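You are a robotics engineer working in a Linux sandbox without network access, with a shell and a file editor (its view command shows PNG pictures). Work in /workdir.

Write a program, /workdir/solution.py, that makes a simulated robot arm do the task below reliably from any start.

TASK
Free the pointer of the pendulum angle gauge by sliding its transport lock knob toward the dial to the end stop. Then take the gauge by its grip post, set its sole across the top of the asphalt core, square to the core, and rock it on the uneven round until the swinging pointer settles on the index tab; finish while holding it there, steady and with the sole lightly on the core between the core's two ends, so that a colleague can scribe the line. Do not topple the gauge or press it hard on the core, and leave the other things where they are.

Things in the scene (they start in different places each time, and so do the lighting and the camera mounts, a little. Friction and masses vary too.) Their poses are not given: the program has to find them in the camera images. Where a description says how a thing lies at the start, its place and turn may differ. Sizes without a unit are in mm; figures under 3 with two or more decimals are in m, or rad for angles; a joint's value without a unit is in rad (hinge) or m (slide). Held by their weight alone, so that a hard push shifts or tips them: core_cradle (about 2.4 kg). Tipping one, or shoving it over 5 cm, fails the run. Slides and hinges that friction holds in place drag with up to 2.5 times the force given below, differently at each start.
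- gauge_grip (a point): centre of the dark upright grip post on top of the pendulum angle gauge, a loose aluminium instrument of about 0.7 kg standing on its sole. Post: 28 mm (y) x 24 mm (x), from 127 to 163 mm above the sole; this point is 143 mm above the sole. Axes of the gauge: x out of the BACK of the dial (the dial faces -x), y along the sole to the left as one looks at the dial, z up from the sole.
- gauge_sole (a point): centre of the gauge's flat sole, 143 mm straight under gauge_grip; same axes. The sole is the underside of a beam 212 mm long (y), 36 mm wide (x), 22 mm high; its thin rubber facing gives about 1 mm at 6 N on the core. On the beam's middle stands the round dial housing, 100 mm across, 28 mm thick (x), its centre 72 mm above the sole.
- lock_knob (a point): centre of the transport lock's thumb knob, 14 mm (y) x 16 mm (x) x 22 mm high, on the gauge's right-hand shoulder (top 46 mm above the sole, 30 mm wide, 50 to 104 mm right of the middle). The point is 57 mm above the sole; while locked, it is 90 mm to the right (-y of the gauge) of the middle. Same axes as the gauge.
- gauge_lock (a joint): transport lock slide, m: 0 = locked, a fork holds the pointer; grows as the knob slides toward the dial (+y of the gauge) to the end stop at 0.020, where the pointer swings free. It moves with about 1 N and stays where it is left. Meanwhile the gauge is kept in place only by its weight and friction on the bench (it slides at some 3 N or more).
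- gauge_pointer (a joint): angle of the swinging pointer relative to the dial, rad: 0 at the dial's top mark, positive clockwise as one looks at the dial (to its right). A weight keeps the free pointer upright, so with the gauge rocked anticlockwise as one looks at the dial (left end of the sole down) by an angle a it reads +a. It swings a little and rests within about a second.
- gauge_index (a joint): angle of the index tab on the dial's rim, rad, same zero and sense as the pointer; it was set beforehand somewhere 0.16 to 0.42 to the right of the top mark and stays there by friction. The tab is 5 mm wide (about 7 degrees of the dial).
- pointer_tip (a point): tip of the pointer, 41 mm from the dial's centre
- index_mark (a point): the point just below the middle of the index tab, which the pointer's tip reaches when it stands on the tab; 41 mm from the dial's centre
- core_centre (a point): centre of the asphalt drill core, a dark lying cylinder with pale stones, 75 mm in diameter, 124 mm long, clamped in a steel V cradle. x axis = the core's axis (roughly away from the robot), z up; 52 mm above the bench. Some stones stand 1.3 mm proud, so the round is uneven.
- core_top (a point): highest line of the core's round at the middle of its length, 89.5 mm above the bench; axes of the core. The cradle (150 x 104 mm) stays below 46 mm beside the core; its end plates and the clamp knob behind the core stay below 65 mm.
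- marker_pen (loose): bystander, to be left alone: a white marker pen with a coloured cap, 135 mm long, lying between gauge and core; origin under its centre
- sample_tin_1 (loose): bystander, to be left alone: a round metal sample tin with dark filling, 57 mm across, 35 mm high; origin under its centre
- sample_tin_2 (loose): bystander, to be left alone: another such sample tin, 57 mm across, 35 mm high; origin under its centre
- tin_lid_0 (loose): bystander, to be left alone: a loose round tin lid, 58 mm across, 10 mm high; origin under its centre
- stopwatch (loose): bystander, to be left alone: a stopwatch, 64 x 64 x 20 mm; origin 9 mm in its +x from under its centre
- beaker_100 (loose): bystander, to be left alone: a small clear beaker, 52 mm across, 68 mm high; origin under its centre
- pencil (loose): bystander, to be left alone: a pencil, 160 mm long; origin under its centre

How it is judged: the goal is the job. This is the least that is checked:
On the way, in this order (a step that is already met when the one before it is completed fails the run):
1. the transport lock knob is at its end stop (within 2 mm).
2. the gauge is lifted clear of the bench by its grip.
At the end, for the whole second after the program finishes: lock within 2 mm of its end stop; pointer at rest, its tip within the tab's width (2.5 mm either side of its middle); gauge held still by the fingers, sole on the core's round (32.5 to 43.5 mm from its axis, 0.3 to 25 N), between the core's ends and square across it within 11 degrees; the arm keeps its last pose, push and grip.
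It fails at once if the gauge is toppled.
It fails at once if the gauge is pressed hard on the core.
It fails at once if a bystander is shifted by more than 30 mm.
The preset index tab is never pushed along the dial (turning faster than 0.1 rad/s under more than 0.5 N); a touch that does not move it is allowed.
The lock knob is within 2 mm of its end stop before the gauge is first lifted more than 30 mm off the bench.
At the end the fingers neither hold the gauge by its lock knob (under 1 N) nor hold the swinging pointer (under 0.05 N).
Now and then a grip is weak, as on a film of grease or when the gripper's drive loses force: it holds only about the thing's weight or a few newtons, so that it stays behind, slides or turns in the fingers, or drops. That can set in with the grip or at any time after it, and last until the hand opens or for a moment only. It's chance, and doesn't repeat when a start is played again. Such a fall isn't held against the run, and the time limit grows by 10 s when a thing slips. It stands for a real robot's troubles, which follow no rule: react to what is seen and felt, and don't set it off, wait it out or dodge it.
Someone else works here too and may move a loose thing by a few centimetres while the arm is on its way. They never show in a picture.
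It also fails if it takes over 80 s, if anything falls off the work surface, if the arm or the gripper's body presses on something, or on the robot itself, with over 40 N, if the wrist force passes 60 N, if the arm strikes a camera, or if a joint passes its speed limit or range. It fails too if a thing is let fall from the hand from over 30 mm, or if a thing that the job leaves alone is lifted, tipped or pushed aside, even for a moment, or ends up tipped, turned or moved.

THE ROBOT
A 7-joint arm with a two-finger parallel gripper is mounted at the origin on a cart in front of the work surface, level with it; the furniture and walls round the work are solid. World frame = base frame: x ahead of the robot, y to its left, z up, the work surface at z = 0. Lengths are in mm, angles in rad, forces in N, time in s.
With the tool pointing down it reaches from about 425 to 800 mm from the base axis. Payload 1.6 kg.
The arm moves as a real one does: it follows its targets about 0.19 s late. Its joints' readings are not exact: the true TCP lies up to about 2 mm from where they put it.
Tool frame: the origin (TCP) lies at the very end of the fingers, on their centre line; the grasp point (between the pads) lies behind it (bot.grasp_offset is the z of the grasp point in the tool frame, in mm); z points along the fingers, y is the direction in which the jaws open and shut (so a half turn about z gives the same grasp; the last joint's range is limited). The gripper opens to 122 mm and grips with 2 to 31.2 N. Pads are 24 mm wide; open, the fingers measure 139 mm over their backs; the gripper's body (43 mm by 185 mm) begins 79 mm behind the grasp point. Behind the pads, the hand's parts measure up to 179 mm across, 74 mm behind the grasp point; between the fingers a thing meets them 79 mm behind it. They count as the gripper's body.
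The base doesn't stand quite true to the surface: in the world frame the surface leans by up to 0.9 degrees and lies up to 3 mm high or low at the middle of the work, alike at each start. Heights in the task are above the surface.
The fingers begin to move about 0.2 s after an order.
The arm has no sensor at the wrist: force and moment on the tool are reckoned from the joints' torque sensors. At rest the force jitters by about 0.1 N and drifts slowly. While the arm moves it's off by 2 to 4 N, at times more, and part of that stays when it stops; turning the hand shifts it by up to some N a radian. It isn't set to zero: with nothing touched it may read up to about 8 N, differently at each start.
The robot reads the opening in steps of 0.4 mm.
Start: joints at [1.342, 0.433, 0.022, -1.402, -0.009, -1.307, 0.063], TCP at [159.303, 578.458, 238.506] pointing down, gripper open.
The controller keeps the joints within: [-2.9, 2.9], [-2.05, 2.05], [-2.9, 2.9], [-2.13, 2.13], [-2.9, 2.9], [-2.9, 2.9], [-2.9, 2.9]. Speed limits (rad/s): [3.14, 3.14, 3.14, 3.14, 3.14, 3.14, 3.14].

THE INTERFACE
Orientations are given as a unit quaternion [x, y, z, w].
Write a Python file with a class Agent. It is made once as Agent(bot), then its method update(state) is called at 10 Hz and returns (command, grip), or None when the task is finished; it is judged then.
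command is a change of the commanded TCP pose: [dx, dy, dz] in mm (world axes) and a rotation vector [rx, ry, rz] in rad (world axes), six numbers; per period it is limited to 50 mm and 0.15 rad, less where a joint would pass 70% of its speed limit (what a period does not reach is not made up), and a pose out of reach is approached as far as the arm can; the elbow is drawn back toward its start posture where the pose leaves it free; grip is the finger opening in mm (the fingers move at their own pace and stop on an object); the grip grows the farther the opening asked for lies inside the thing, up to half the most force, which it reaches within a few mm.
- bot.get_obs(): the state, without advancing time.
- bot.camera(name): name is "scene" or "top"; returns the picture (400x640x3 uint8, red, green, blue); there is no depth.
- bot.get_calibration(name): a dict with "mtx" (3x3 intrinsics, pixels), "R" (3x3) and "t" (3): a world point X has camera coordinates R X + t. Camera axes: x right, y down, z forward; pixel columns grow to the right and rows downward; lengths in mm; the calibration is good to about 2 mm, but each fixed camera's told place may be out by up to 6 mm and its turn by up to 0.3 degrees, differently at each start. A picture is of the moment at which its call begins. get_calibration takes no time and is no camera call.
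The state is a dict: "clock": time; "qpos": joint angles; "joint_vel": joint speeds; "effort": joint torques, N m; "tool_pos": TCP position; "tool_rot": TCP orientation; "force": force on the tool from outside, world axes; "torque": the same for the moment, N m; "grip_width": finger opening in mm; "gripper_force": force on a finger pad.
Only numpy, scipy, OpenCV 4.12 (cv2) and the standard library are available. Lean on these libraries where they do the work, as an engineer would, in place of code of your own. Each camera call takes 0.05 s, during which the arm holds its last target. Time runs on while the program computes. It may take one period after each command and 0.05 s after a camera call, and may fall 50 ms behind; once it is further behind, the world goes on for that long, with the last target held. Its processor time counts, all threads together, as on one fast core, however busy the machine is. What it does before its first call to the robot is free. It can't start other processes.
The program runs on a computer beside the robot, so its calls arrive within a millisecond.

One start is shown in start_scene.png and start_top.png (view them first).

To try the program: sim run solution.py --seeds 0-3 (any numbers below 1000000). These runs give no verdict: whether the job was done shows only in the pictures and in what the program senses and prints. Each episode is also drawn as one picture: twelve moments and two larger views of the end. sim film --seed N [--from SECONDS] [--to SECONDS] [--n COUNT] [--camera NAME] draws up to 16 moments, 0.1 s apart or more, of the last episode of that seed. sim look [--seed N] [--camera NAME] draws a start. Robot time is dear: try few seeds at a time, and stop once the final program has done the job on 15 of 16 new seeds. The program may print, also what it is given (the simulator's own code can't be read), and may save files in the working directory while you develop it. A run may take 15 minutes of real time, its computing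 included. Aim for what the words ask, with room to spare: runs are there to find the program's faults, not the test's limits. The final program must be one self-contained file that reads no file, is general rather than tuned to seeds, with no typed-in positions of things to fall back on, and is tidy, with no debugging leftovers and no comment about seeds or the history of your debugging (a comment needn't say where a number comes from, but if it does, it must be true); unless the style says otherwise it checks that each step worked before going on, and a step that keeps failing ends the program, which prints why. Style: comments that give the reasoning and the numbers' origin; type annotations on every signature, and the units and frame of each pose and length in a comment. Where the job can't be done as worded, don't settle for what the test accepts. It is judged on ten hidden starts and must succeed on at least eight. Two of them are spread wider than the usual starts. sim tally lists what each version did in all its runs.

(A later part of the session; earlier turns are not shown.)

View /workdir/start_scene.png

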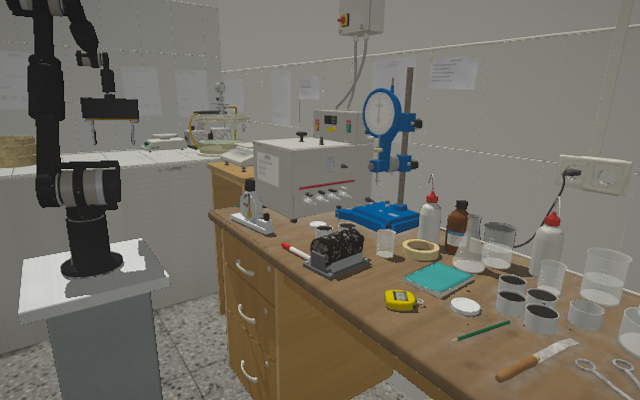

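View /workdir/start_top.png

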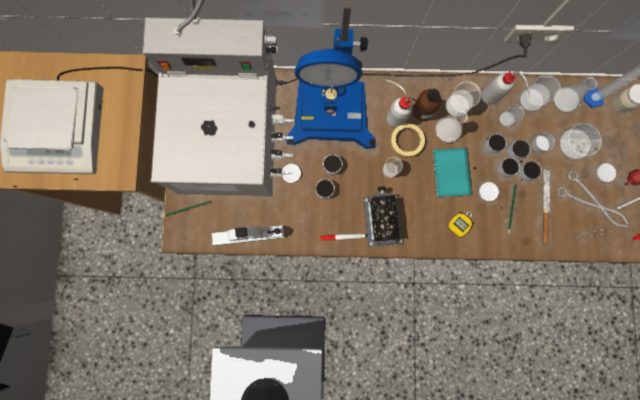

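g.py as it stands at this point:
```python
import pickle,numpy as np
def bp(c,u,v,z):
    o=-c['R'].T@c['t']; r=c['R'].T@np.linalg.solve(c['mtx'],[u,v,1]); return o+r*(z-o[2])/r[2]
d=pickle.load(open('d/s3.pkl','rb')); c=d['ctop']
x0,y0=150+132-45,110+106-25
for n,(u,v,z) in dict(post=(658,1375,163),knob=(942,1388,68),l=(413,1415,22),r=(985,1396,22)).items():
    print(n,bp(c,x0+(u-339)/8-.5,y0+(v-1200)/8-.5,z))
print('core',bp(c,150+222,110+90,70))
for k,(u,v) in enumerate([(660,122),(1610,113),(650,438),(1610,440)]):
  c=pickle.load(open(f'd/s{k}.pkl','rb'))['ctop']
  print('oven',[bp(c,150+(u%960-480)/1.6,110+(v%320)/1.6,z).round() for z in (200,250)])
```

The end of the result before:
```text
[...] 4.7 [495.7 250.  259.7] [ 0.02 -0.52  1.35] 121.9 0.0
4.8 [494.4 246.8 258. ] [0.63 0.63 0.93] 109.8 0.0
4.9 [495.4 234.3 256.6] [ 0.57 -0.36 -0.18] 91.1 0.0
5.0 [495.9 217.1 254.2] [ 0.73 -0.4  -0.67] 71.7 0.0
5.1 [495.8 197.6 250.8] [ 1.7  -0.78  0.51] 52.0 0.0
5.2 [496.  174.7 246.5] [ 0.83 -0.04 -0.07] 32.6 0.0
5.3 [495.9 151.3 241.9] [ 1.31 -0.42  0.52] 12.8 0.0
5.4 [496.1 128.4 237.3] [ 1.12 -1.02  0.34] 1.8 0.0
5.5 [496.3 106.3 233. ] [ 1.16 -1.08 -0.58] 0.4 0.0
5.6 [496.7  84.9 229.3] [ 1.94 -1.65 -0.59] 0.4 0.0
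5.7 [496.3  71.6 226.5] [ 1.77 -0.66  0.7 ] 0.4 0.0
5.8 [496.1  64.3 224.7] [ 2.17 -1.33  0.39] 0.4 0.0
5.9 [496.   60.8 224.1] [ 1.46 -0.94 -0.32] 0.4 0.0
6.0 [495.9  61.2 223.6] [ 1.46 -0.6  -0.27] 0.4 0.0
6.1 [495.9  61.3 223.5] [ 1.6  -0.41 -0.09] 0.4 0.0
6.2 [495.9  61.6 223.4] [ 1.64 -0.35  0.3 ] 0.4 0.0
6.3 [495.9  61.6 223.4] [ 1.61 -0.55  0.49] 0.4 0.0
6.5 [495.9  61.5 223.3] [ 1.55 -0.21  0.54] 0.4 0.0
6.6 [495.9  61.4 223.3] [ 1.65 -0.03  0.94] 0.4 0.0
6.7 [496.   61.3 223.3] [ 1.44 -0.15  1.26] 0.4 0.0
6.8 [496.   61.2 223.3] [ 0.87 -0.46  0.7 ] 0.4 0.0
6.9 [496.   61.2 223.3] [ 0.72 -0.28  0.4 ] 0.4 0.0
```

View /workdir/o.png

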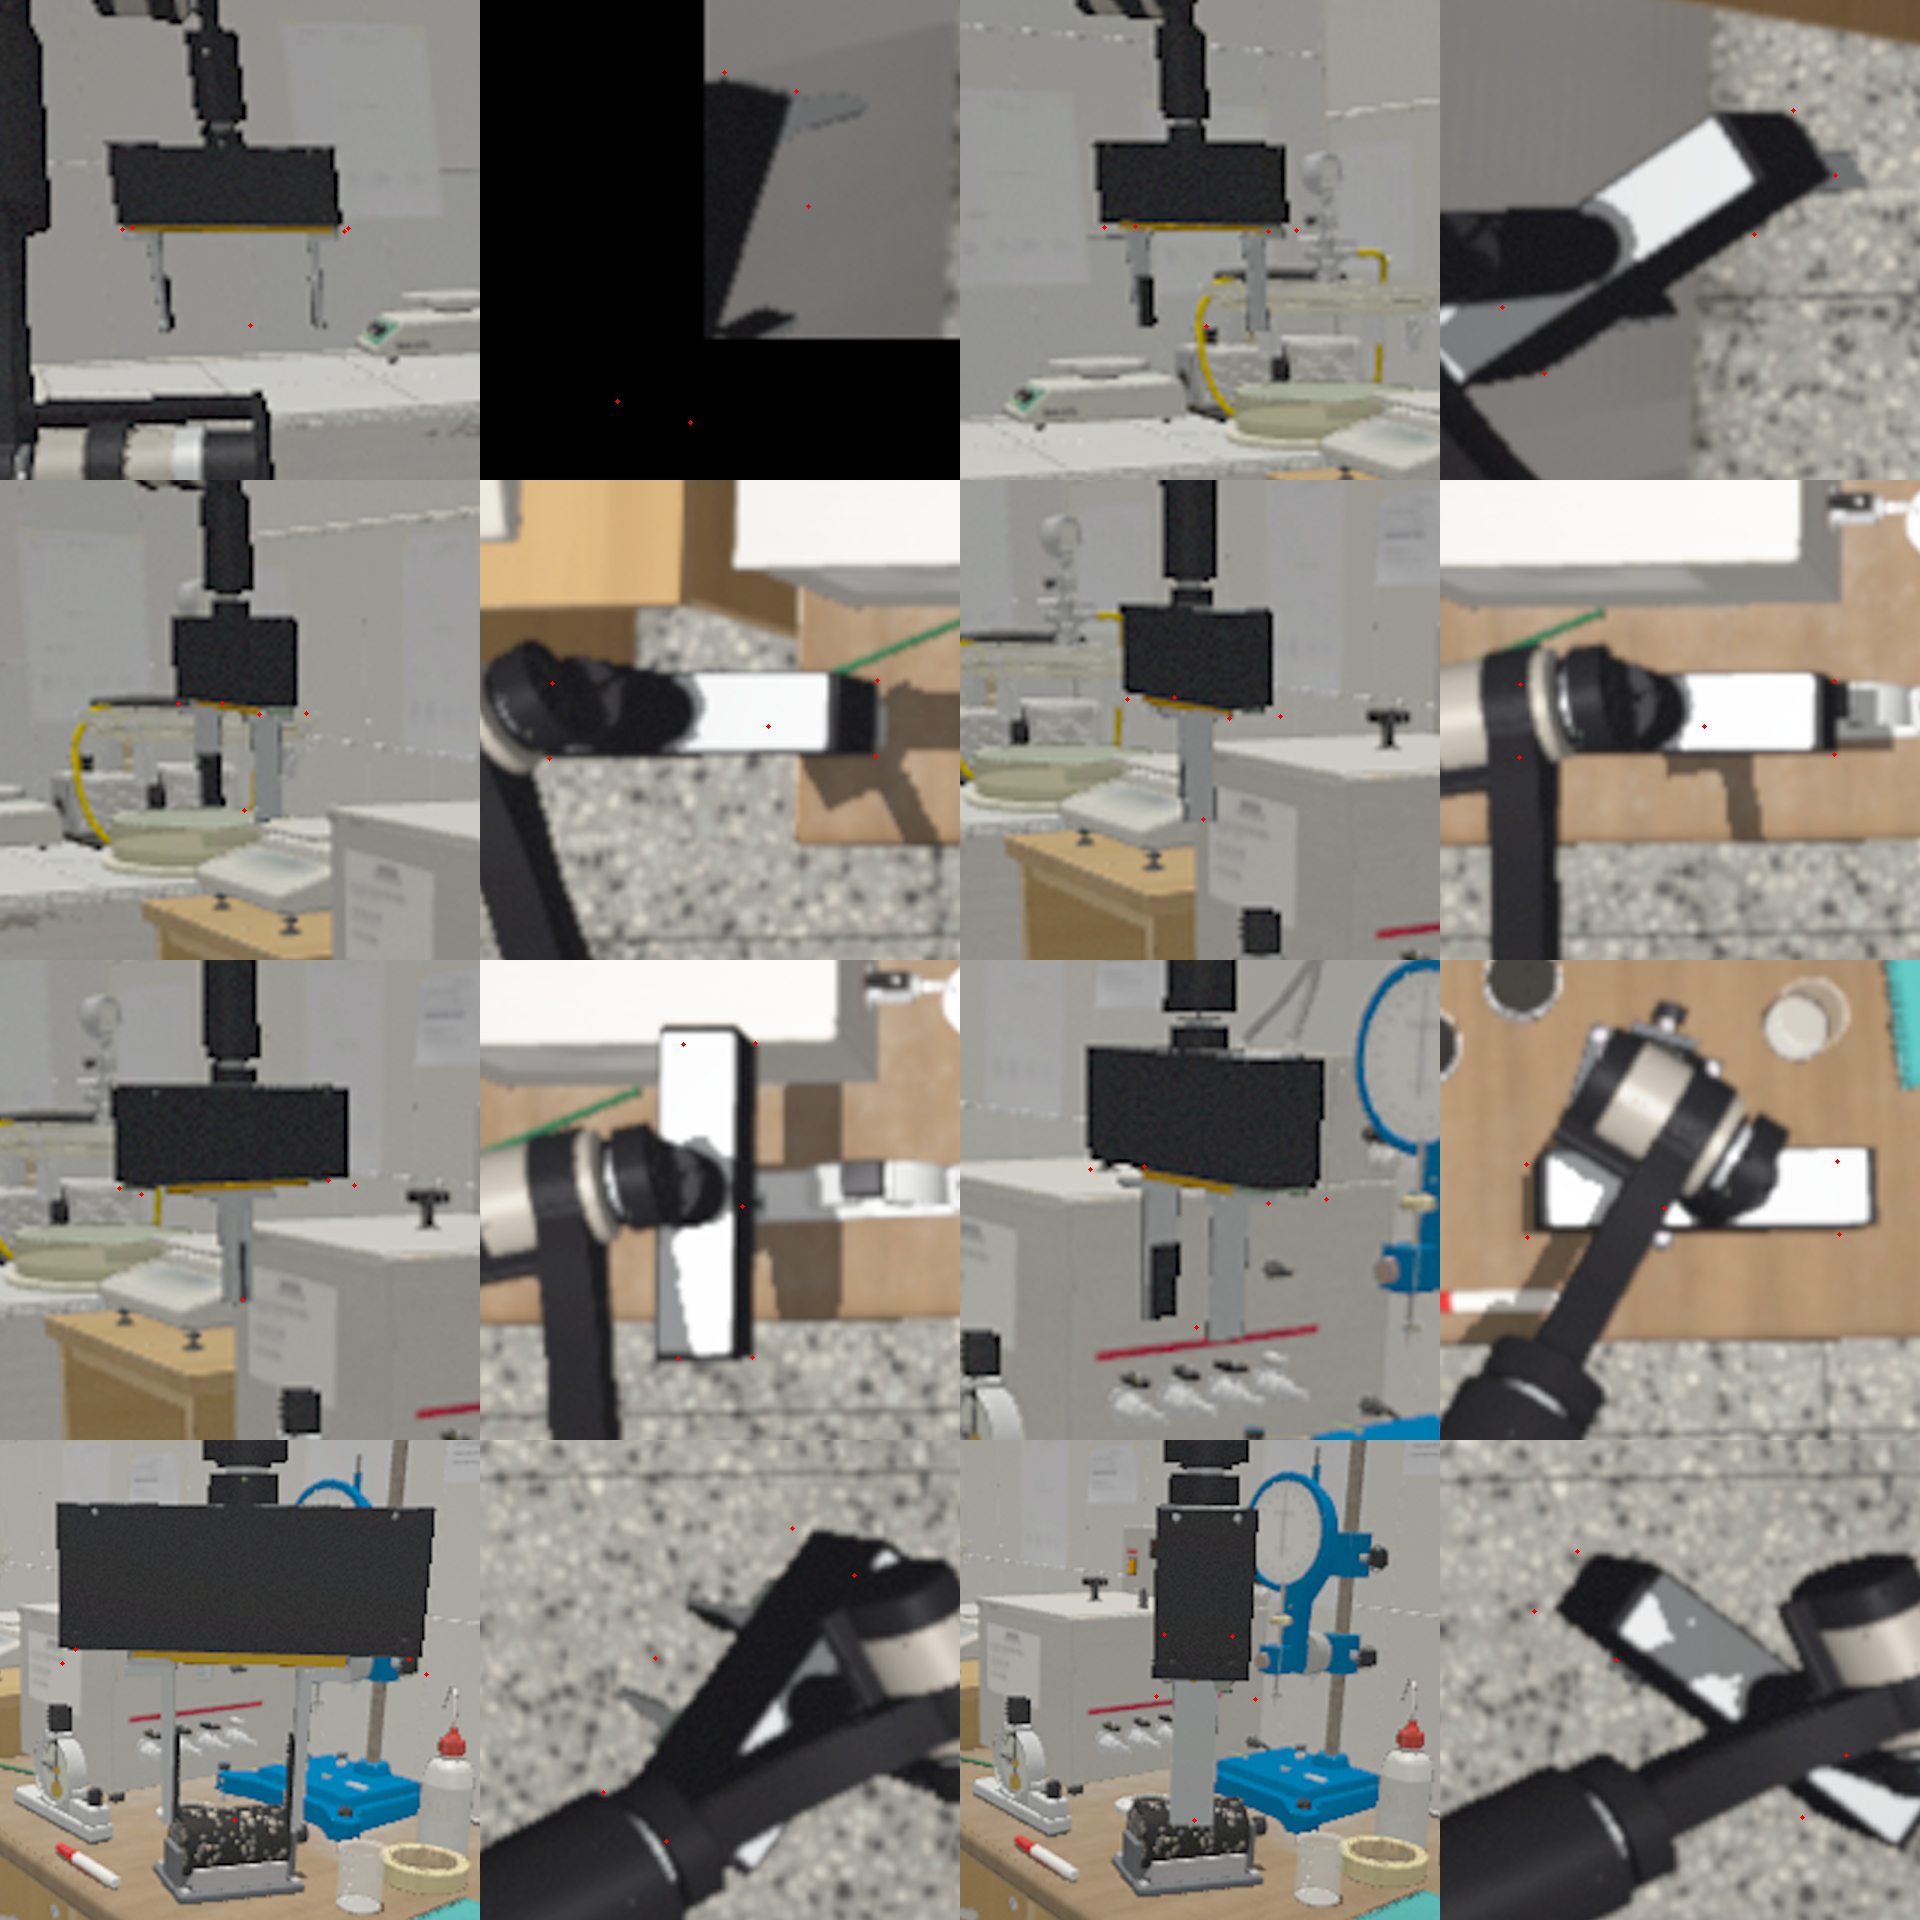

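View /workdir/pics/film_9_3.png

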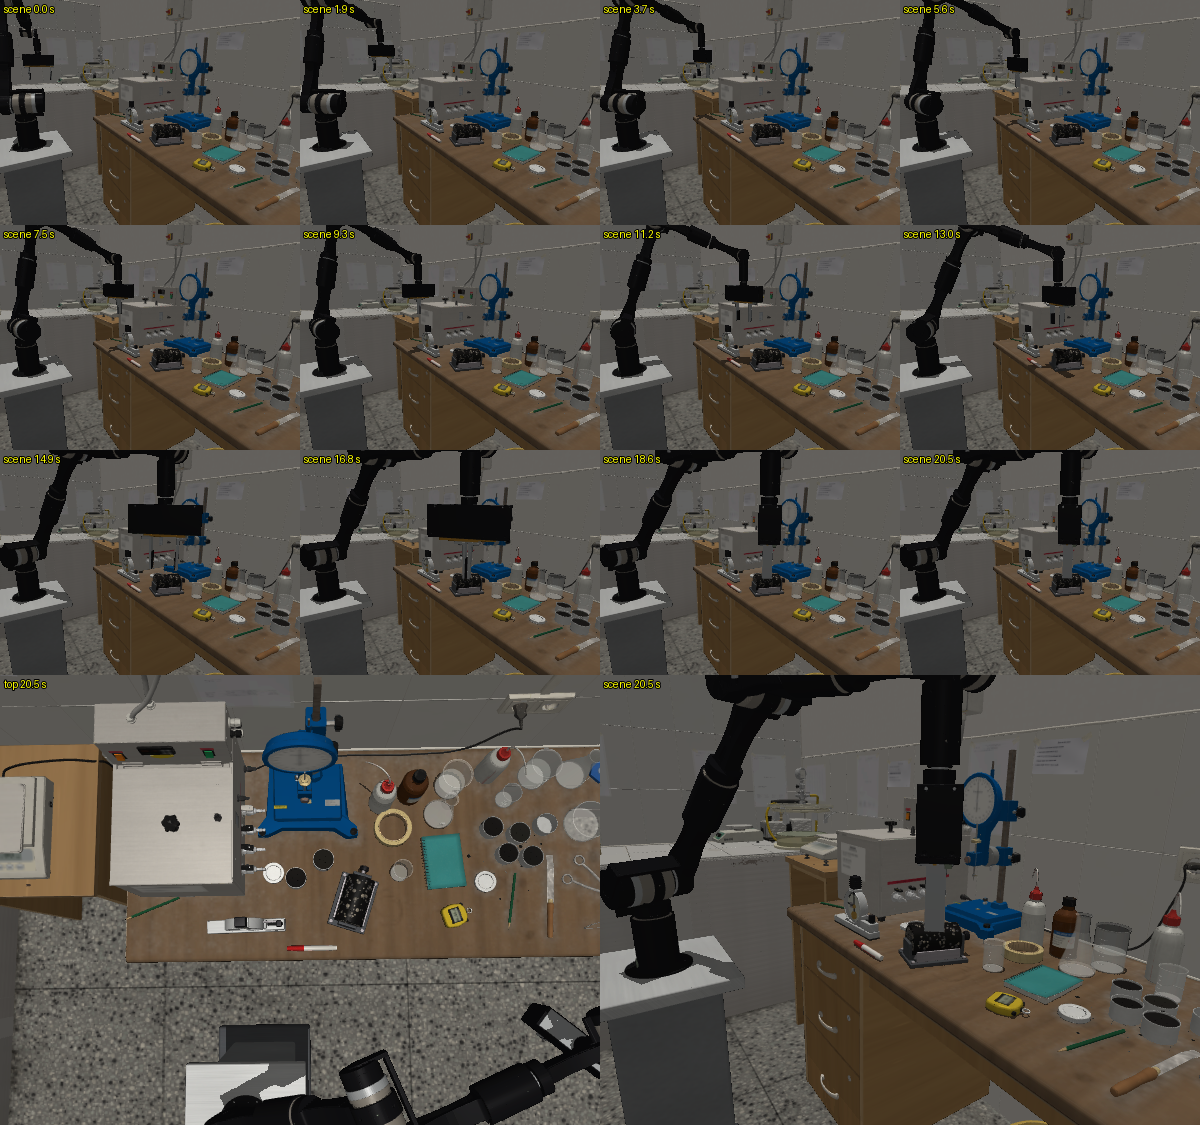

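```bash
cd /workdir; cat > hfit.py <<'E'
import pickle,cv2,numpy as np
from scipy.spatial.transform import Rotation as Rot
from scipy.optimize import least_squares
np.set_printoptions(suppress=True,linewidth=200,precision=2)
log,sh=pickle.load(open('d/p2.pkl','rb'))
def cam(c,x):
    R=Rot.from_rotvec(x[:3]*1e-3).as_matrix()@c['R']; o=-c['R'].T@c['t']+x[3:6]; return c['mtx'],R,o
def pr(cm,P):
    q=(P-cm[2])@cm[1].T@cm[0].T; return q[:,:2]/q[:,2:]
def pts(dim,o,n):
    # unit-box samples: (u, tangent, inward, kind)
    out=[]
    lo=np.array([-dim[0],-dim[1],-dim[3]]);hi=np.array([dim[0],dim[1],-dim[2]])
    vis=lambda a,s:(o[a]>hi[a]) if s>0 else (o[a]<lo[a])
    for a in range(3):
        b,c=[(1,2),(0,2),(0,1)][a]
        for sb in(-1,1):
            for sc in(-1,1):
                for t in np.linspace(-.85,.85,[3,12,5][a]):
                    u=np.zeros(3);u[a]=t;u[b]=sb;u[c]=sc
                    if u[2]==-1 and abs(u[1])<.35: continue
                    top=u[2]==-1 and vis(2,-1) and n=='top'
                    if top: out.append((u,a,1))
                    elif vis(b,sb)!=vis(c,sc):
                        if u[2]==1 and a==1 and abs(t)<.7: continue
                        out.append((u,a,0))
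    return out
def P3(dim,u,k):
    w,l=(dim[4],dim[5]) if k else (dim[0],dim[1])
    return np.array([u[0]*w,u[1]*l,-(dim[2]+dim[3])/2+u[2]*(dim[3]-dim[2])/2])
x=np.r_[np.zeros(12),21.5,92.5,90.5,163,19,89]
for it,rg in enumerate([6,3,2,1.5,1.5]):
    obs=[]
    for i,d in enumerate(sh):
        R=Rot.from_quat(d['st']['tool_rot']).as_matrix(); p=d['st']['tool_pos']
        for j,n in enumerate(('scene','top')):
            if n=='top' and i in(0,6,7): continue
            cm=cam(d['c'+n],x[6*j:6*j+6]); g=d[n].mean(2).astype(np.float32)
            for u,a,k in pts(x[12:],R.T@(cm[2]-p),n):
                X=R@P3(x[12:],u,k)+p; c0=R@P3(x[12:],np.array([0,0,-1. if k else 0]),k)+p
                q=pr(cm,np.array([X,X+R[:,a],c0])); t=q[1]-q[0]; t/=np.linalg.norm(t); nn=np.array([t[1],-t[0]])
                if nn@(q[0]-q[2])<0: nn=-nn
                s=np.arange(-rg-.75,rg+.76,.25)
                G=q[0]+s[:,None,None]*nn+np.array([-1,0,1])[None,:,None]*t
                pf=cv2.remap(g,G.astype(np.float32),None,cv2.INTER_LINEAR).mean(1)
                gr=(pf[6:]-pf[:-6])*(-1 if k else 1); m=gr.argmax()
                if gr[m]<25 or m in(0,len(gr)-1): continue
                w=np.clip(gr-.6*gr[m],0,None)*(abs(np.arange(len(gr))-m)<5)
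                obs.append((i,j,u,k,nn,q[0]+nn*(w@s[3:-3])/w.sum()))
    def res(x):
        r=[]
        cs=[cam(sh[0]['c'+n],x[6*j:6*j+6]) for j,n in enumerate(('scene','top'))]
        Rs=[Rot.from_quat(d['st']['tool_rot']).as_matrix() for d in sh]
        for i,j,u,k,nn,q in obs:
            r.append(nn@(pr(cs[j],(Rs[i]@P3(x[12:],u,k)+sh[i]['st']['tool_pos'])[None])[0]-q)/.4)
        return np.r_[r,x[:12]/3,(x[14]-90.5)/2]
    o=least_squares(res,x,loss='soft_l1'); x=o.x; print(len(obs),x,np.median(abs(o.fun))*.4)
r=o.fun*.4
for i in range(8):
  for j in range(2):
    m=[k for k,ob in enumerate(obs) if ob[0]==i and ob[1]==j]
    if m: print(i,j,len(m),np.linalg.lstsq(np.array([obs[k][4] for k in m]),r[m])[0],np.std(r[m]).round(2))
E
python3 hfit.py
```

```text
337 [ -0.32  -1.33  -2.93   1.34  -1.07  -1.4    1.05   1.54  -1.42   0.9    1.2   -3.62  20.86  91.83  94.87 168.    19.71  87.4 ] 0.24083116747822564
340 [ -2.68  -1.53  -1.43   1.65  -1.03  -2.36   0.49   2.    -1.61   0.23   0.78  -2.92  20.96  91.81  96.9  169.17  19.81  87.39] 0.22658442034887796
340 [ -2.66  -1.46  -1.36   1.78  -1.02  -2.24   0.28   2.07  -1.86  -0.06   0.73  -2.99  20.94  91.83  97.03 169.28  19.83  87.37] 0.22448510578044634
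333 [ -2.57  -1.43  -1.48   1.77  -1.01  -2.22   0.12   1.92  -1.78  -0.21   0.9   -2.99  20.94  91.84  97.02 169.33  19.86  87.37] 0.21990295607652924
332 [ -2.56  -1.41  -1.53   1.79  -1.    -2.23   0.11   1.92  -1.78  -0.22   0.89  -2.97  20.94  91.83  97.01 169.33  19.86  87.37] 0.2162054810479258
0 0 25 [-0.06 -0.15] 0.34
1 0 26 [0.02 0.09] 0.32
1 1 31 [ 0.05 -0.06] 0.3
2 0 21 [0.08 0.2 ] 0.29
2 1 22 [0.05 0.02] 0.27
3 0 22 [ 0.   -0.23] 0.36
3 1 20 [-0.13 -0.02] 0.29
4 0 26 [-0.06 -0.09] 0.31
4 1 34 [-0.09  0.05] 0.25
5 0 24 [ 0.09 -0.17] 0.36
5 1 28 [0.11 0.01] 0.3
6 0 26 [-0.23  0.05] 0.32
7 0 27 [ 0.16 -0.09] 0.41
```

```bash
cd /workdir; cat > vis.py <<'E'
from __future__ import annotations

from dataclasses import dataclass
from typing import Any, Generator, Sequence

import cv2
import numpy as np
from scipy.optimize import least_squares
from scipy.spatial import ConvexHull
from scipy.spatial.transform import Rotation

cv2.setNumThreads(1)  # processor time of all threads counts as robot time

Array = np.ndarray


# ------------------------------------------------------------------ geometry

@dataclass(frozen=True)
class Pose:
    """A rigid frame: rot turns its axes into its parent's, pos (mm) is its origin there."""

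    rot: Array
    pos: Array

    def __call__(self, points: Any) -> Array:
        """Points (mm) of this frame, expressed in the parent frame."""
        return np.asarray(points, float) @ self.rot.T + self.pos

    def __matmul__(self, child: Pose) -> Pose:
        return Pose(self.rot @ child.rot, self(child.pos))

    def inverse(self) -> Pose:
        return Pose(self.rot.T, -self.rot.T @ self.pos)

    def shifted(self, offset: Any) -> Pose:
        """The same frame moved by offset (mm, parent axes)."""
        return Pose(self.rot, self.pos + np.asarray(offset, float))

    @property
    def yaw(self) -> float:
        """Heading (rad) of the x axis about the parent's z."""
        return float(np.arctan2(self.rot[1, 0], self.rot[0, 0]))


def frame(pos: Any = (0, 0, 0), rotvec: Any = (0, 0, 0)) -> Pose:
    """Pose from an origin (mm) and a rotation vector (rad), both in the parent frame."""
    return Pose(cv2.Rodrigues(np.asarray(rotvec, float))[0], np.asarray(pos, float))


def turn_between(start: Pose, end: Pose) -> Array:
    """Rotation vector (rad, parent axes) that takes start's orientation to end's."""
    return Rotation.from_matrix(end.rot @ start.rot.T).as_rotvec()


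class Solid:
    """A convex part (corners in mm, its object's frame) and how its outline looks.

    cue is 'dark' or 'light' (than what surrounds it), 'grey' (on the wooden bench),
    'any' (some change of colour) or '' (the part only hides other things).
    """

    def __init__(self, corners: Any, cue: str = "") -> None:
        self.corners = np.asarray(corners, float)
        self.cue = cue
        flat = np.ptp(self.corners, axis=0).min() == 0
        self.planes = None if flat else np.unique(ConvexHull(self.corners).equations.round(6), axis=0)

    def hides(self, eye: Array, points: Array, margin: float) -> Array:
        """Which points the part, grown by margin, hides from eye (all mm, the part's frame)."""
        if self.planes is None:
            return np.zeros(len(points), bool)
        start = points @ self.planes[:, :3].T + self.planes[:, 3] - margin
        slope = (eye - points) @ self.planes[:, :3].T
        cross = -start / np.where(np.abs(slope) < 1e-9, 1e-9, slope)
        enter = np.where(slope < 0, cross, 0).max(axis=1).clip(0)
        return enter < np.where(slope >= 0, cross, 1).min(axis=1)


def box(x: Sequence[float], y: Sequence[float], z: Sequence[float], cue: str = "") -> Solid:
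    """Box between the given bounds (mm, its object's frame)."""
    return Solid(np.unique([[a, b, c] for a in x for b in y for c in z], axis=0), cue)


def drum(x: Sequence[float], height: float, radius: float, cue: str = "") -> Solid:
    """Cylinder along x with its axis at z = height (mm, its object's frame)."""
    angles = np.linspace(0, 2 * np.pi, 32, endpoint=False)
    return Solid([[a, radius * np.sin(t), height + radius * np.cos(t)] for a in x for t in angles], cue)


# Models, in mm. Sizes are those of the task text unless marked as measured in pictures.
# Gauge frame: origin at the sole's centre, x out of the dial's back, y along the sole, z up.
DIAL_HEIGHT = 72.0
GRIP_HEIGHT = 143.0
KNOB_LOCKED_Y = -90.0
KNOB_TRAVEL = 20.0
# Core frame: origin on the bench under the core's centre, x along its axis, z up.
CORE_RADIUS = 37.5
CORE_AXIS_HEIGHT = 52.0
# Tool frame. The black body, its white lid and the wrist were measured in pictures.
HAND_BODY = box((-21, 21), (-91.8, 91.8), (-169.3, -97), "dark")
HAND_LID = box((-19.9, 19.9), (-87.4, 87.4), (-169.3,), "light")
WRIST = box((-24, 24), (-24, 24), (-420, -169))
CRADLE = [box((-75, 75), (-52, 52), (0, 8), "grey"), drum((-62, 62), CORE_AXIS_HEIGHT, CORE_RADIUS),
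          box((62, 100), (-30, 30), (8, 65))]


def gauge_model(camera: str, slide: float) -> list[Solid]:
    """The gauge's parts as that camera sees them, with the lock slid by slide (mm)."""
    knob = KNOB_LOCKED_Y + slide
    above = camera == "top"
    parts = [box((-12, 12), (-14, 14), (127, 163), "dark"),
             box((-8, 8), (knob - 7, knob + 7), (46, 68), "" if above else "dark"),
             box((-18, 18), (-106, 106), (0, 22), "" if above else "any"),
             box((-15, 15), (-104, -50), (22, 46), "" if above else "any"),
             drum((-14, 14), DIAL_HEIGHT, 50, "" if above else "any")]
    return parts + ([box((-18, 18), (-106, 106), (22,), "light")] if above else [])


# -------------------------------------------------------------------- vision

class Camera:
    """A fixed camera whose told pose is corrected by sightings of the robot's own hand."""

    def __init__(self, name: str, calibration: dict[str, Any]) -> None:
        self.name = name
        self.matrix = np.asarray(calibration["mtx"], float)
        self.told = Pose(np.asarray(calibration["R"], float), np.asarray(calibration["t"], float)).inverse()
        self.pose = self.told  # camera frame in the world
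        self.sightings: list[Edges] = []

    def project(self, points: Array, pose: Pose | None = None) -> Array:
        """Pixels of world points (mm)."""
        pose = pose or self.pose
        rays = (points - pose.pos) @ pose.rot @ self.matrix.T
        return rays[..., :2] / rays[..., 2:]

    def calibrate(self, picture: Picture, tool: Pose) -> bool:
        """Refine the pose from a picture of the hand at tool (world); False if it isn't seen."""
        parts = [HAND_LID if self.name == "top" else HAND_BODY]
        # Told errors of 6 mm and 0.3 degrees amount to under 6 px at the hand.
        edges = find_edges(picture, parts, tool, [(WRIST, tool)], 6.0)
        if edges.share < 0.4:
            return False
        self.sightings.append(edges)
        for _ in range(2):
            self._adjust()
            self.sightings[-1] = find_edges(picture, parts, tool, [(WRIST, tool)], 0.0)
        self._adjust()
        return True

    def _adjust(self) -> None:
        """Least-squares pose over all sightings; the told error bounds are the prior."""
        sigma = np.array([3.0] * 3 + [0.003] * 3)  # mm and rad, camera frame

        def residuals(x: Array) -> Array:
            pose = self.told @ frame(*np.split(x * sigma, 2))
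            misses = [e.miss(self.project(e.pose(e.points), pose)) for e in self.sightings]
            return np.concatenate(misses + [x])

        x = least_squares(residuals, np.zeros(6), loss="soft_l1", max_nfev=6).x
        self.pose = self.told @ frame(*np.split(x * sigma, 2))


class Picture:
    """One camera image and the channels in which outlines are sought."""

    def __init__(self, camera: Camera, rgb: Array) -> None:
        self.camera = camera
        self.rgb = rgb.astype(np.float32)

    def sample(self, pixels: Array) -> Array:
        """Interpolated colours at a 2-D array of pixel positions."""
        return cv2.remap(self.rgb, pixels.astype(np.float32), None, cv2.INTER_LINEAR,
                         borderMode=cv2.BORDER_REPLICATE)


def warmth(rgb: Array) -> Array:
    """Red minus blue per brightness: about 0.2 on the wood, lit or shaded, and near 0 on metal."""
    return (rgb[..., 0] - rgb[..., 2]) / (rgb.sum(axis=-1) + 15)


@dataclass
class Edges:
    """Outline points of a model (mm, its frame) matched to edges in a picture (px)."""

    pose: Pose  # where the model stood (world) when they were matched
    points: Array
    normals: Array
    pixels: Array
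    share: float  # matched points among the visible ones

    def miss(self, pixels: Array) -> Array:
        """Distance from the matched edges, in units of their scatter (about 0.5 px)."""
        return ((pixels - self.pixels) * self.normals).sum(axis=1) / 0.5


def outline(camera: Camera, part: Solid, pose: Pose) -> tuple[Array, Array]:
    """Points (mm, model frame) every 2 px along a part's silhouette, and outward image normals."""
    pixels = camera.project(pose(part.corners))
    ring = ConvexHull(pixels).vertices
    points, normals = [], []
    for a, b in zip(ring, np.roll(ring, -1)):
        along = pixels[b] - pixels[a]
        length = np.linalg.norm(along)
        count = int(length / 2 + 0.5)
        for t in (np.arange(count) + 1) / (count + 1):
            points.append(part.corners[a] + t * (part.corners[b] - part.corners[a]))
            normals.append([along[1] / length, -along[0] / length])
    return np.reshape(points, (-1, 3)), np.reshape(normals, (-1, 2))


def find_edges(picture: Picture, parts: Sequence[Solid], pose: Pose,
               blockers: Sequence[tuple[Solid, Pose]], reach: float) -> Edges:
    """Match the visible outline of a model at pose (world) to the picture.

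    The whole outline is first shifted by up to reach (px) to where it fits best;
    then each point takes the strongest edge within 1.25 px of it.
    """
    camera = picture.camera
    eye = camera.pose.pos
    offsets = np.arange(-1.5 * reach - 2.25, 1.5 * reach + 2.26, 0.25)  # px along the normal
    points, normals, strengths = [], [], []
    for part in parts:
        if not part.cue:
            continue
        local, normal = outline(camera, part, pose)
        hidden = np.zeros(len(local), bool)
        for other in parts:
            if other is not part:
                hidden |= other.hides(pose.inverse()(eye), local, -0.5 if part.planes is None or part.cue == "dark" else 0.5)
        for other, place in blockers:
            hidden |= other.hides(place.inverse()(eye), place.inverse()(pose(local)), 3.0)
        local, normal = local[~hidden], normal[~hidden]
        if not len(local):
            continue
        lines = camera.project(pose(local))[:, None] + offsets[:, None] * normal[:, None]
        tangent = normal[:, None, ::-1] * [1, -1]
        colours = sum(picture.sample(lines + side * tangent) for side in (-0.7, 0, 0.7)) / 3
        step = colours[:, 6:] - colours[:, :-6]  # outside minus inside, 1.5 px apart
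        # Scaled so that 1 is a clear edge for that cue.
        strengths.append({"dark": step.mean(axis=2) / 25, "light": -step.mean(axis=2) / 25,
                          "any": np.linalg.norm(step, axis=2) / 25,
                          "grey": (warmth(colours[:, 6:]) - warmth(colours[:, :-6])) / 0.06}[part.cue])
        points.append(local)
        normals.append(normal)
    if not points:
        return Edges(pose, np.zeros((0, 3)), np.zeros((0, 2)), np.zeros((0, 2)), 0.0)
    local, normal, strength = np.vstack(points), np.vstack(normals), np.vstack(strengths)
    offsets = offsets[3:-3]
    rows = np.arange(len(local))
    span = np.arange(-reach, reach + 0.01, 0.5)
    shifts = np.stack(np.meshgrid(span, span), axis=-1).reshape(-1, 2) @ normal.T
    votes = np.tanh(strength.clip(0) / 2)[rows, np.rint((shifts - offsets[0]) * 4).astype(int)]
    near = np.abs(offsets - shifts[votes.sum(axis=1).argmax()][:, None]) <= 1.25
    peak = np.where(near, strength, -np.inf).argmax(axis=1)
    top = strength[rows, peak]
    flanks = strength[rows[:, None], (peak[:, None] + [-1, 1]).clip(0, len(offsets) - 1)]
    good = (top > 0.7) & (top >= flanks.max(axis=1))
    weight = (strength - 0.7 * top[:, None]).clip(0) * (np.abs(offsets - offsets[peak, None]) <= 0.75)
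    found = weight @ offsets / (weight.sum(axis=1) + 1e-9)
    pixels = camera.project(pose(local)) + found[:, None] * normal
    return Edges(pose, local[good], normal[good], pixels[good], float(good.mean()))


def fit_pose(views: Sequence[tuple[Picture, Sequence[Solid]]], guess: Pose, sigma: Sequence[float],
             blockers: Sequence[tuple[Solid, Pose]], reaches: Sequence[float]) -> tuple[Pose, list[float]]:
    """World pose of a model seen in the pictures, and the share of its outline found in each.

    sigma says how far it may lie from guess: three mm and three rad, in the model's axes.
    """
    x = np.zeros(6)

    def place(x: Array) -> Pose:
        return guess @ frame(*np.split(x * sigma, 2))

    def residuals(x: Array) -> Array:
        pose = place(x)
        misses = [e.miss(picture.camera.project(pose(e.points))) for e, (picture, _) in zip(edges, views)]
        return np.concatenate(misses + [x])

    for reach in reaches:
        edges = [find_edges(picture, parts, place(x), blockers, reach) for picture, parts in views]
        x = least_squares(residuals, x, loss="soft_l1", max_nfev=5).x
    return place(x), [e.share for e in edges]


class BenchMap:
    """The top picture resampled on level planes, for searching the whole reach for a shape."""

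    CELL = 4.0  # mm
    # World x and y (mm) of the cells: the arm's reach on the bench.
    GRID = np.stack(np.meshgrid(np.arange(340, 820, CELL), np.arange(-640, 560, CELL), indexing="ij"), -1)

    def __init__(self, picture: Picture) -> None:
        self.picture = picture
        colours = self._colours(0.0)
        wood = warmth(colours) > 0.12
        self.wood_warmth = float(np.median(warmth(colours)[wood]))
        self.wood_level = float(np.median(colours.mean(axis=2)[wood]))

    def _colours(self, height: float) -> Array:
        cells = np.dstack([self.GRID, np.full(self.GRID.shape[:2], height)])
        return self.picture.sample(self.picture.camera.project(cells))

    def layer(self, look: str, height: float) -> Array:
        """How much each cell of the plane at height (mm) looks 'wood', 'light' or 'dark' (0 to 1)."""
        colours = self._colours(height)
        wood = (2.5 * warmth(colours) / self.wood_warmth - 1).clip(0, 1)
        level = colours.mean(axis=2) / self.wood_level
        return {"wood": wood, "light": (1 - wood) * (2.5 * level - 2).clip(0, 1),
                "dark": (3 - 3.5 * level).clip(0, 1) * (1 - wood / 2)}[look]

    def search(self, patches: Sequence[tuple[str, float, Sequence[Sequence[float]]]]) -> tuple[Pose, float]:
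        """Best upright world pose of a shape, and its score (0 to 1).

        A patch is a look, a height and rectangles (x0, x1, y0, y1); mm, the shape's frame.
        """
        layers = [self.layer(look, height) for look, height, _ in patches]
        u, v = np.mgrid[-32:33, -32:33] * self.CELL
        best = (frame(), -1.0)
        for yaw in np.radians(np.arange(-70, 71, 5)):
            x, y = u * np.cos(yaw) + v * np.sin(yaw), v * np.cos(yaw) - u * np.sin(yaw)
            score = 0
            for layer, (_, _, rectangles) in zip(layers, patches):
                mask = sum((x >= a) & (x <= b) & (y >= c) & (y <= d) for a, b, c, d in rectangles)
                kernel = (mask / mask.sum() / len(patches)).astype(np.float32)
                score = score + cv2.filter2D(layer, -1, kernel, borderType=cv2.BORDER_CONSTANT)
            cell = np.unravel_index(np.argmax(score), score.shape)
            if score[cell] > best[1]:
                best = (frame([*self.GRID[cell], 0], [0, 0, yaw]), float(score[cell]))
        return best


# The gauge from above: a light beam on wood, with the dark post and the lock's dark slot.
GAUGE_LOOK = [("light", 22, [(-15, 15, 30, 103), (-16, -9, -103, -40), (9, 16, -103, -40)]),
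              ("wood", 15, [(-34, -23, -106, 106), (23, 34, -106, -40), (23, 34, 80, 106), (-18, 18, 111, 122),
                            (-18, 18, -124, -113)]),
              ("dark", 155, [(-10, 10, -13, 13)]),
              ("dark", 52, [(-3, 3, -90, -65)])]
# The core from above: a dark patch in a cradle that has wood all round it.
CORE_LOOK = [("dark", 70, [(-60, 60, -33, 33)]),
             ("wood", 5, [(-75, 75, -68, -57), (-75, 75, 57, 68), (-90, -79, -52, 52)])]
E
cat > t1.py <<'E'
from vis import *
import pickle,time
np.set_printoptions(suppress=True,linewidth=200,precision=2)
def draw(pic,parts,pose,cen,w,h,k=6,bl=()):
    u=pic.camera.project(pose(cen)); M=np.array([[k,0,w/2-k*u[0]],[0,k,h/2-k*u[1]]])
    im=cv2.warpAffine(pic.rgb,M,(w,h),flags=cv2.INTER_CUBIC).clip(0,255).astype(np.uint8)
    e=find_edges(pic,parts,pose,bl,0)
    for q in e.pixels: cv2.circle(im,tuple((M@np.r_[q,1]).round().astype(int)),1,(0,255,0),-1)
    for q in pic.camera.project(pose(e.points)): cv2.circle(im,tuple((M@np.r_[q,1]).round().astype(int)),1,(255,0,0),-1)
    return im
if __name__=='__main__':
  rows=[]
  for k in range(8):
    d=pickle.load(open(f'd/s{k}.pkl','rb'))
    P={n:Picture(Camera(n,d['c'+n]),d[n]) for n in('scene','top')}
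    t=time.process_time();m=BenchMap(P['top']); g,s=m.search(GAUGE_LOOK); c,s2=m.search(CORE_LOOK); t1=time.process_time()
    g1,sh=fit_pose([(P['top'],gauge_model('top',0))],g,[8,8,.1,.001,.001,.1],[],[2,0,0])
    g2,sh2=fit_pose([(P['scene'],gauge_model('scene',0))],g1,[6,6,6,.005,.005,.005],[],[5,1,0])
    c1,sh3=fit_pose([(P['top'],CRADLE)],c,[8,8,.1,.001,.001,.1],[],[2,1,0,0])
    print(k,round(t1-t,2),round(time.process_time()-t1,2),np.r_[g.pos,g.yaw,s],np.r_[g1.pos,g1.yaw,sh],np.r_[g2.pos-g1.pos,sh2],np.r_[c.pos,c.yaw,s2],np.r_[c1.pos,c1.yaw,sh3])
    rows.append(np.hstack([draw(P['top'],gauge_model('top',0),g1,[0,0,30],440,380,5),draw(P['scene'],gauge_model('scene',0),g2,[0,0,75],260,380,6),draw(P['top'],CRADLE,c1,[0,0,30],280,380,5)]))
  cv2.imwrite('o.png',np.vstack([np.hstack(rows[i:i+2]) for i in range(0,8,2)])[:,:,::-1])
E
python3 t1.py
```

View /workdir/o.png

```text
0 0.48 0.04 [536.    36.     0.    -0.35   0.88] [533.19  37.36  -0.    -0.33   0.94] [ 5.99 10.68  1.45  0.82] [ 540.   -280.      0.      0.      0.95] [ 541.9 -281.7   -0.    -0.     1. ]
1 0.47 0.04 [504.   164.     0.     0.     0.95] [502.24 161.9   -0.     0.02   0.95] [21.31 26.56 -7.69  0.94] [ 600.   -304.      0.     -0.17    0.95] [ 601.63 -306.17   -0.     -0.18    1.  ]
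2 0.47 0.04 [548.    56.     0.    -0.09   0.92] [549.84  57.41  -0.    -0.11   0.93] [11.24 36.22 -8.38  0.96] [ 556.   -372.      0.     -0.35    0.94] [ 562.4  -372.42   -0.     -0.37    1.  ]
3 0.47 0.04 [528.   -28.     0.     0.     0.75] [527.13 -30.05   0.     0.02   0.99] [-0.89  7.76 -3.78  0.89] [ 572.   -300.      0.     -0.35    0.93] [ 575.82 -302.01   -0.     -0.31    1.  ]
4 0.49 0.04 [492.    16.     0.    -0.17   0.92] [492.89  16.81  -0.    -0.19   0.93] [-0.93  0.94  0.07  0.95] [ 524.   -360.      0.     -0.26    0.95] [ 523.46 -360.71   -0.01   -0.31    1.  ]
5 0.5 0.04 [496.   136.     0.     0.     0.87] [496.71 138.16  -0.    -0.03   0.99] [ 2.33  8.33 -5.13  0.94] [ 528.   -336.      0.     -0.35    0.94] [ 526.2  -336.21   -0.     -0.38    1.  ]
6 0.48 0.04 [492.   -88.     0.    -0.35   0.89] [490.65 -85.53  -0.    -0.34   0.97] [13.68 29.03 -3.47  0.94] [ 520.   -352.      0.     -0.17    0.91] [ 516.78 -351.73    0.     -0.21    1.  ]
7 0.48 0.04 [472.   144.     0.     0.     0.93] [469.42 143.42  -0.     0.03   0.93] [ 0.81  5.95 -3.67  0.95] [ 564.   -380.      0.      0.      0.93] [ 568.   -381.48   -0.      0.06    1.  ]
```

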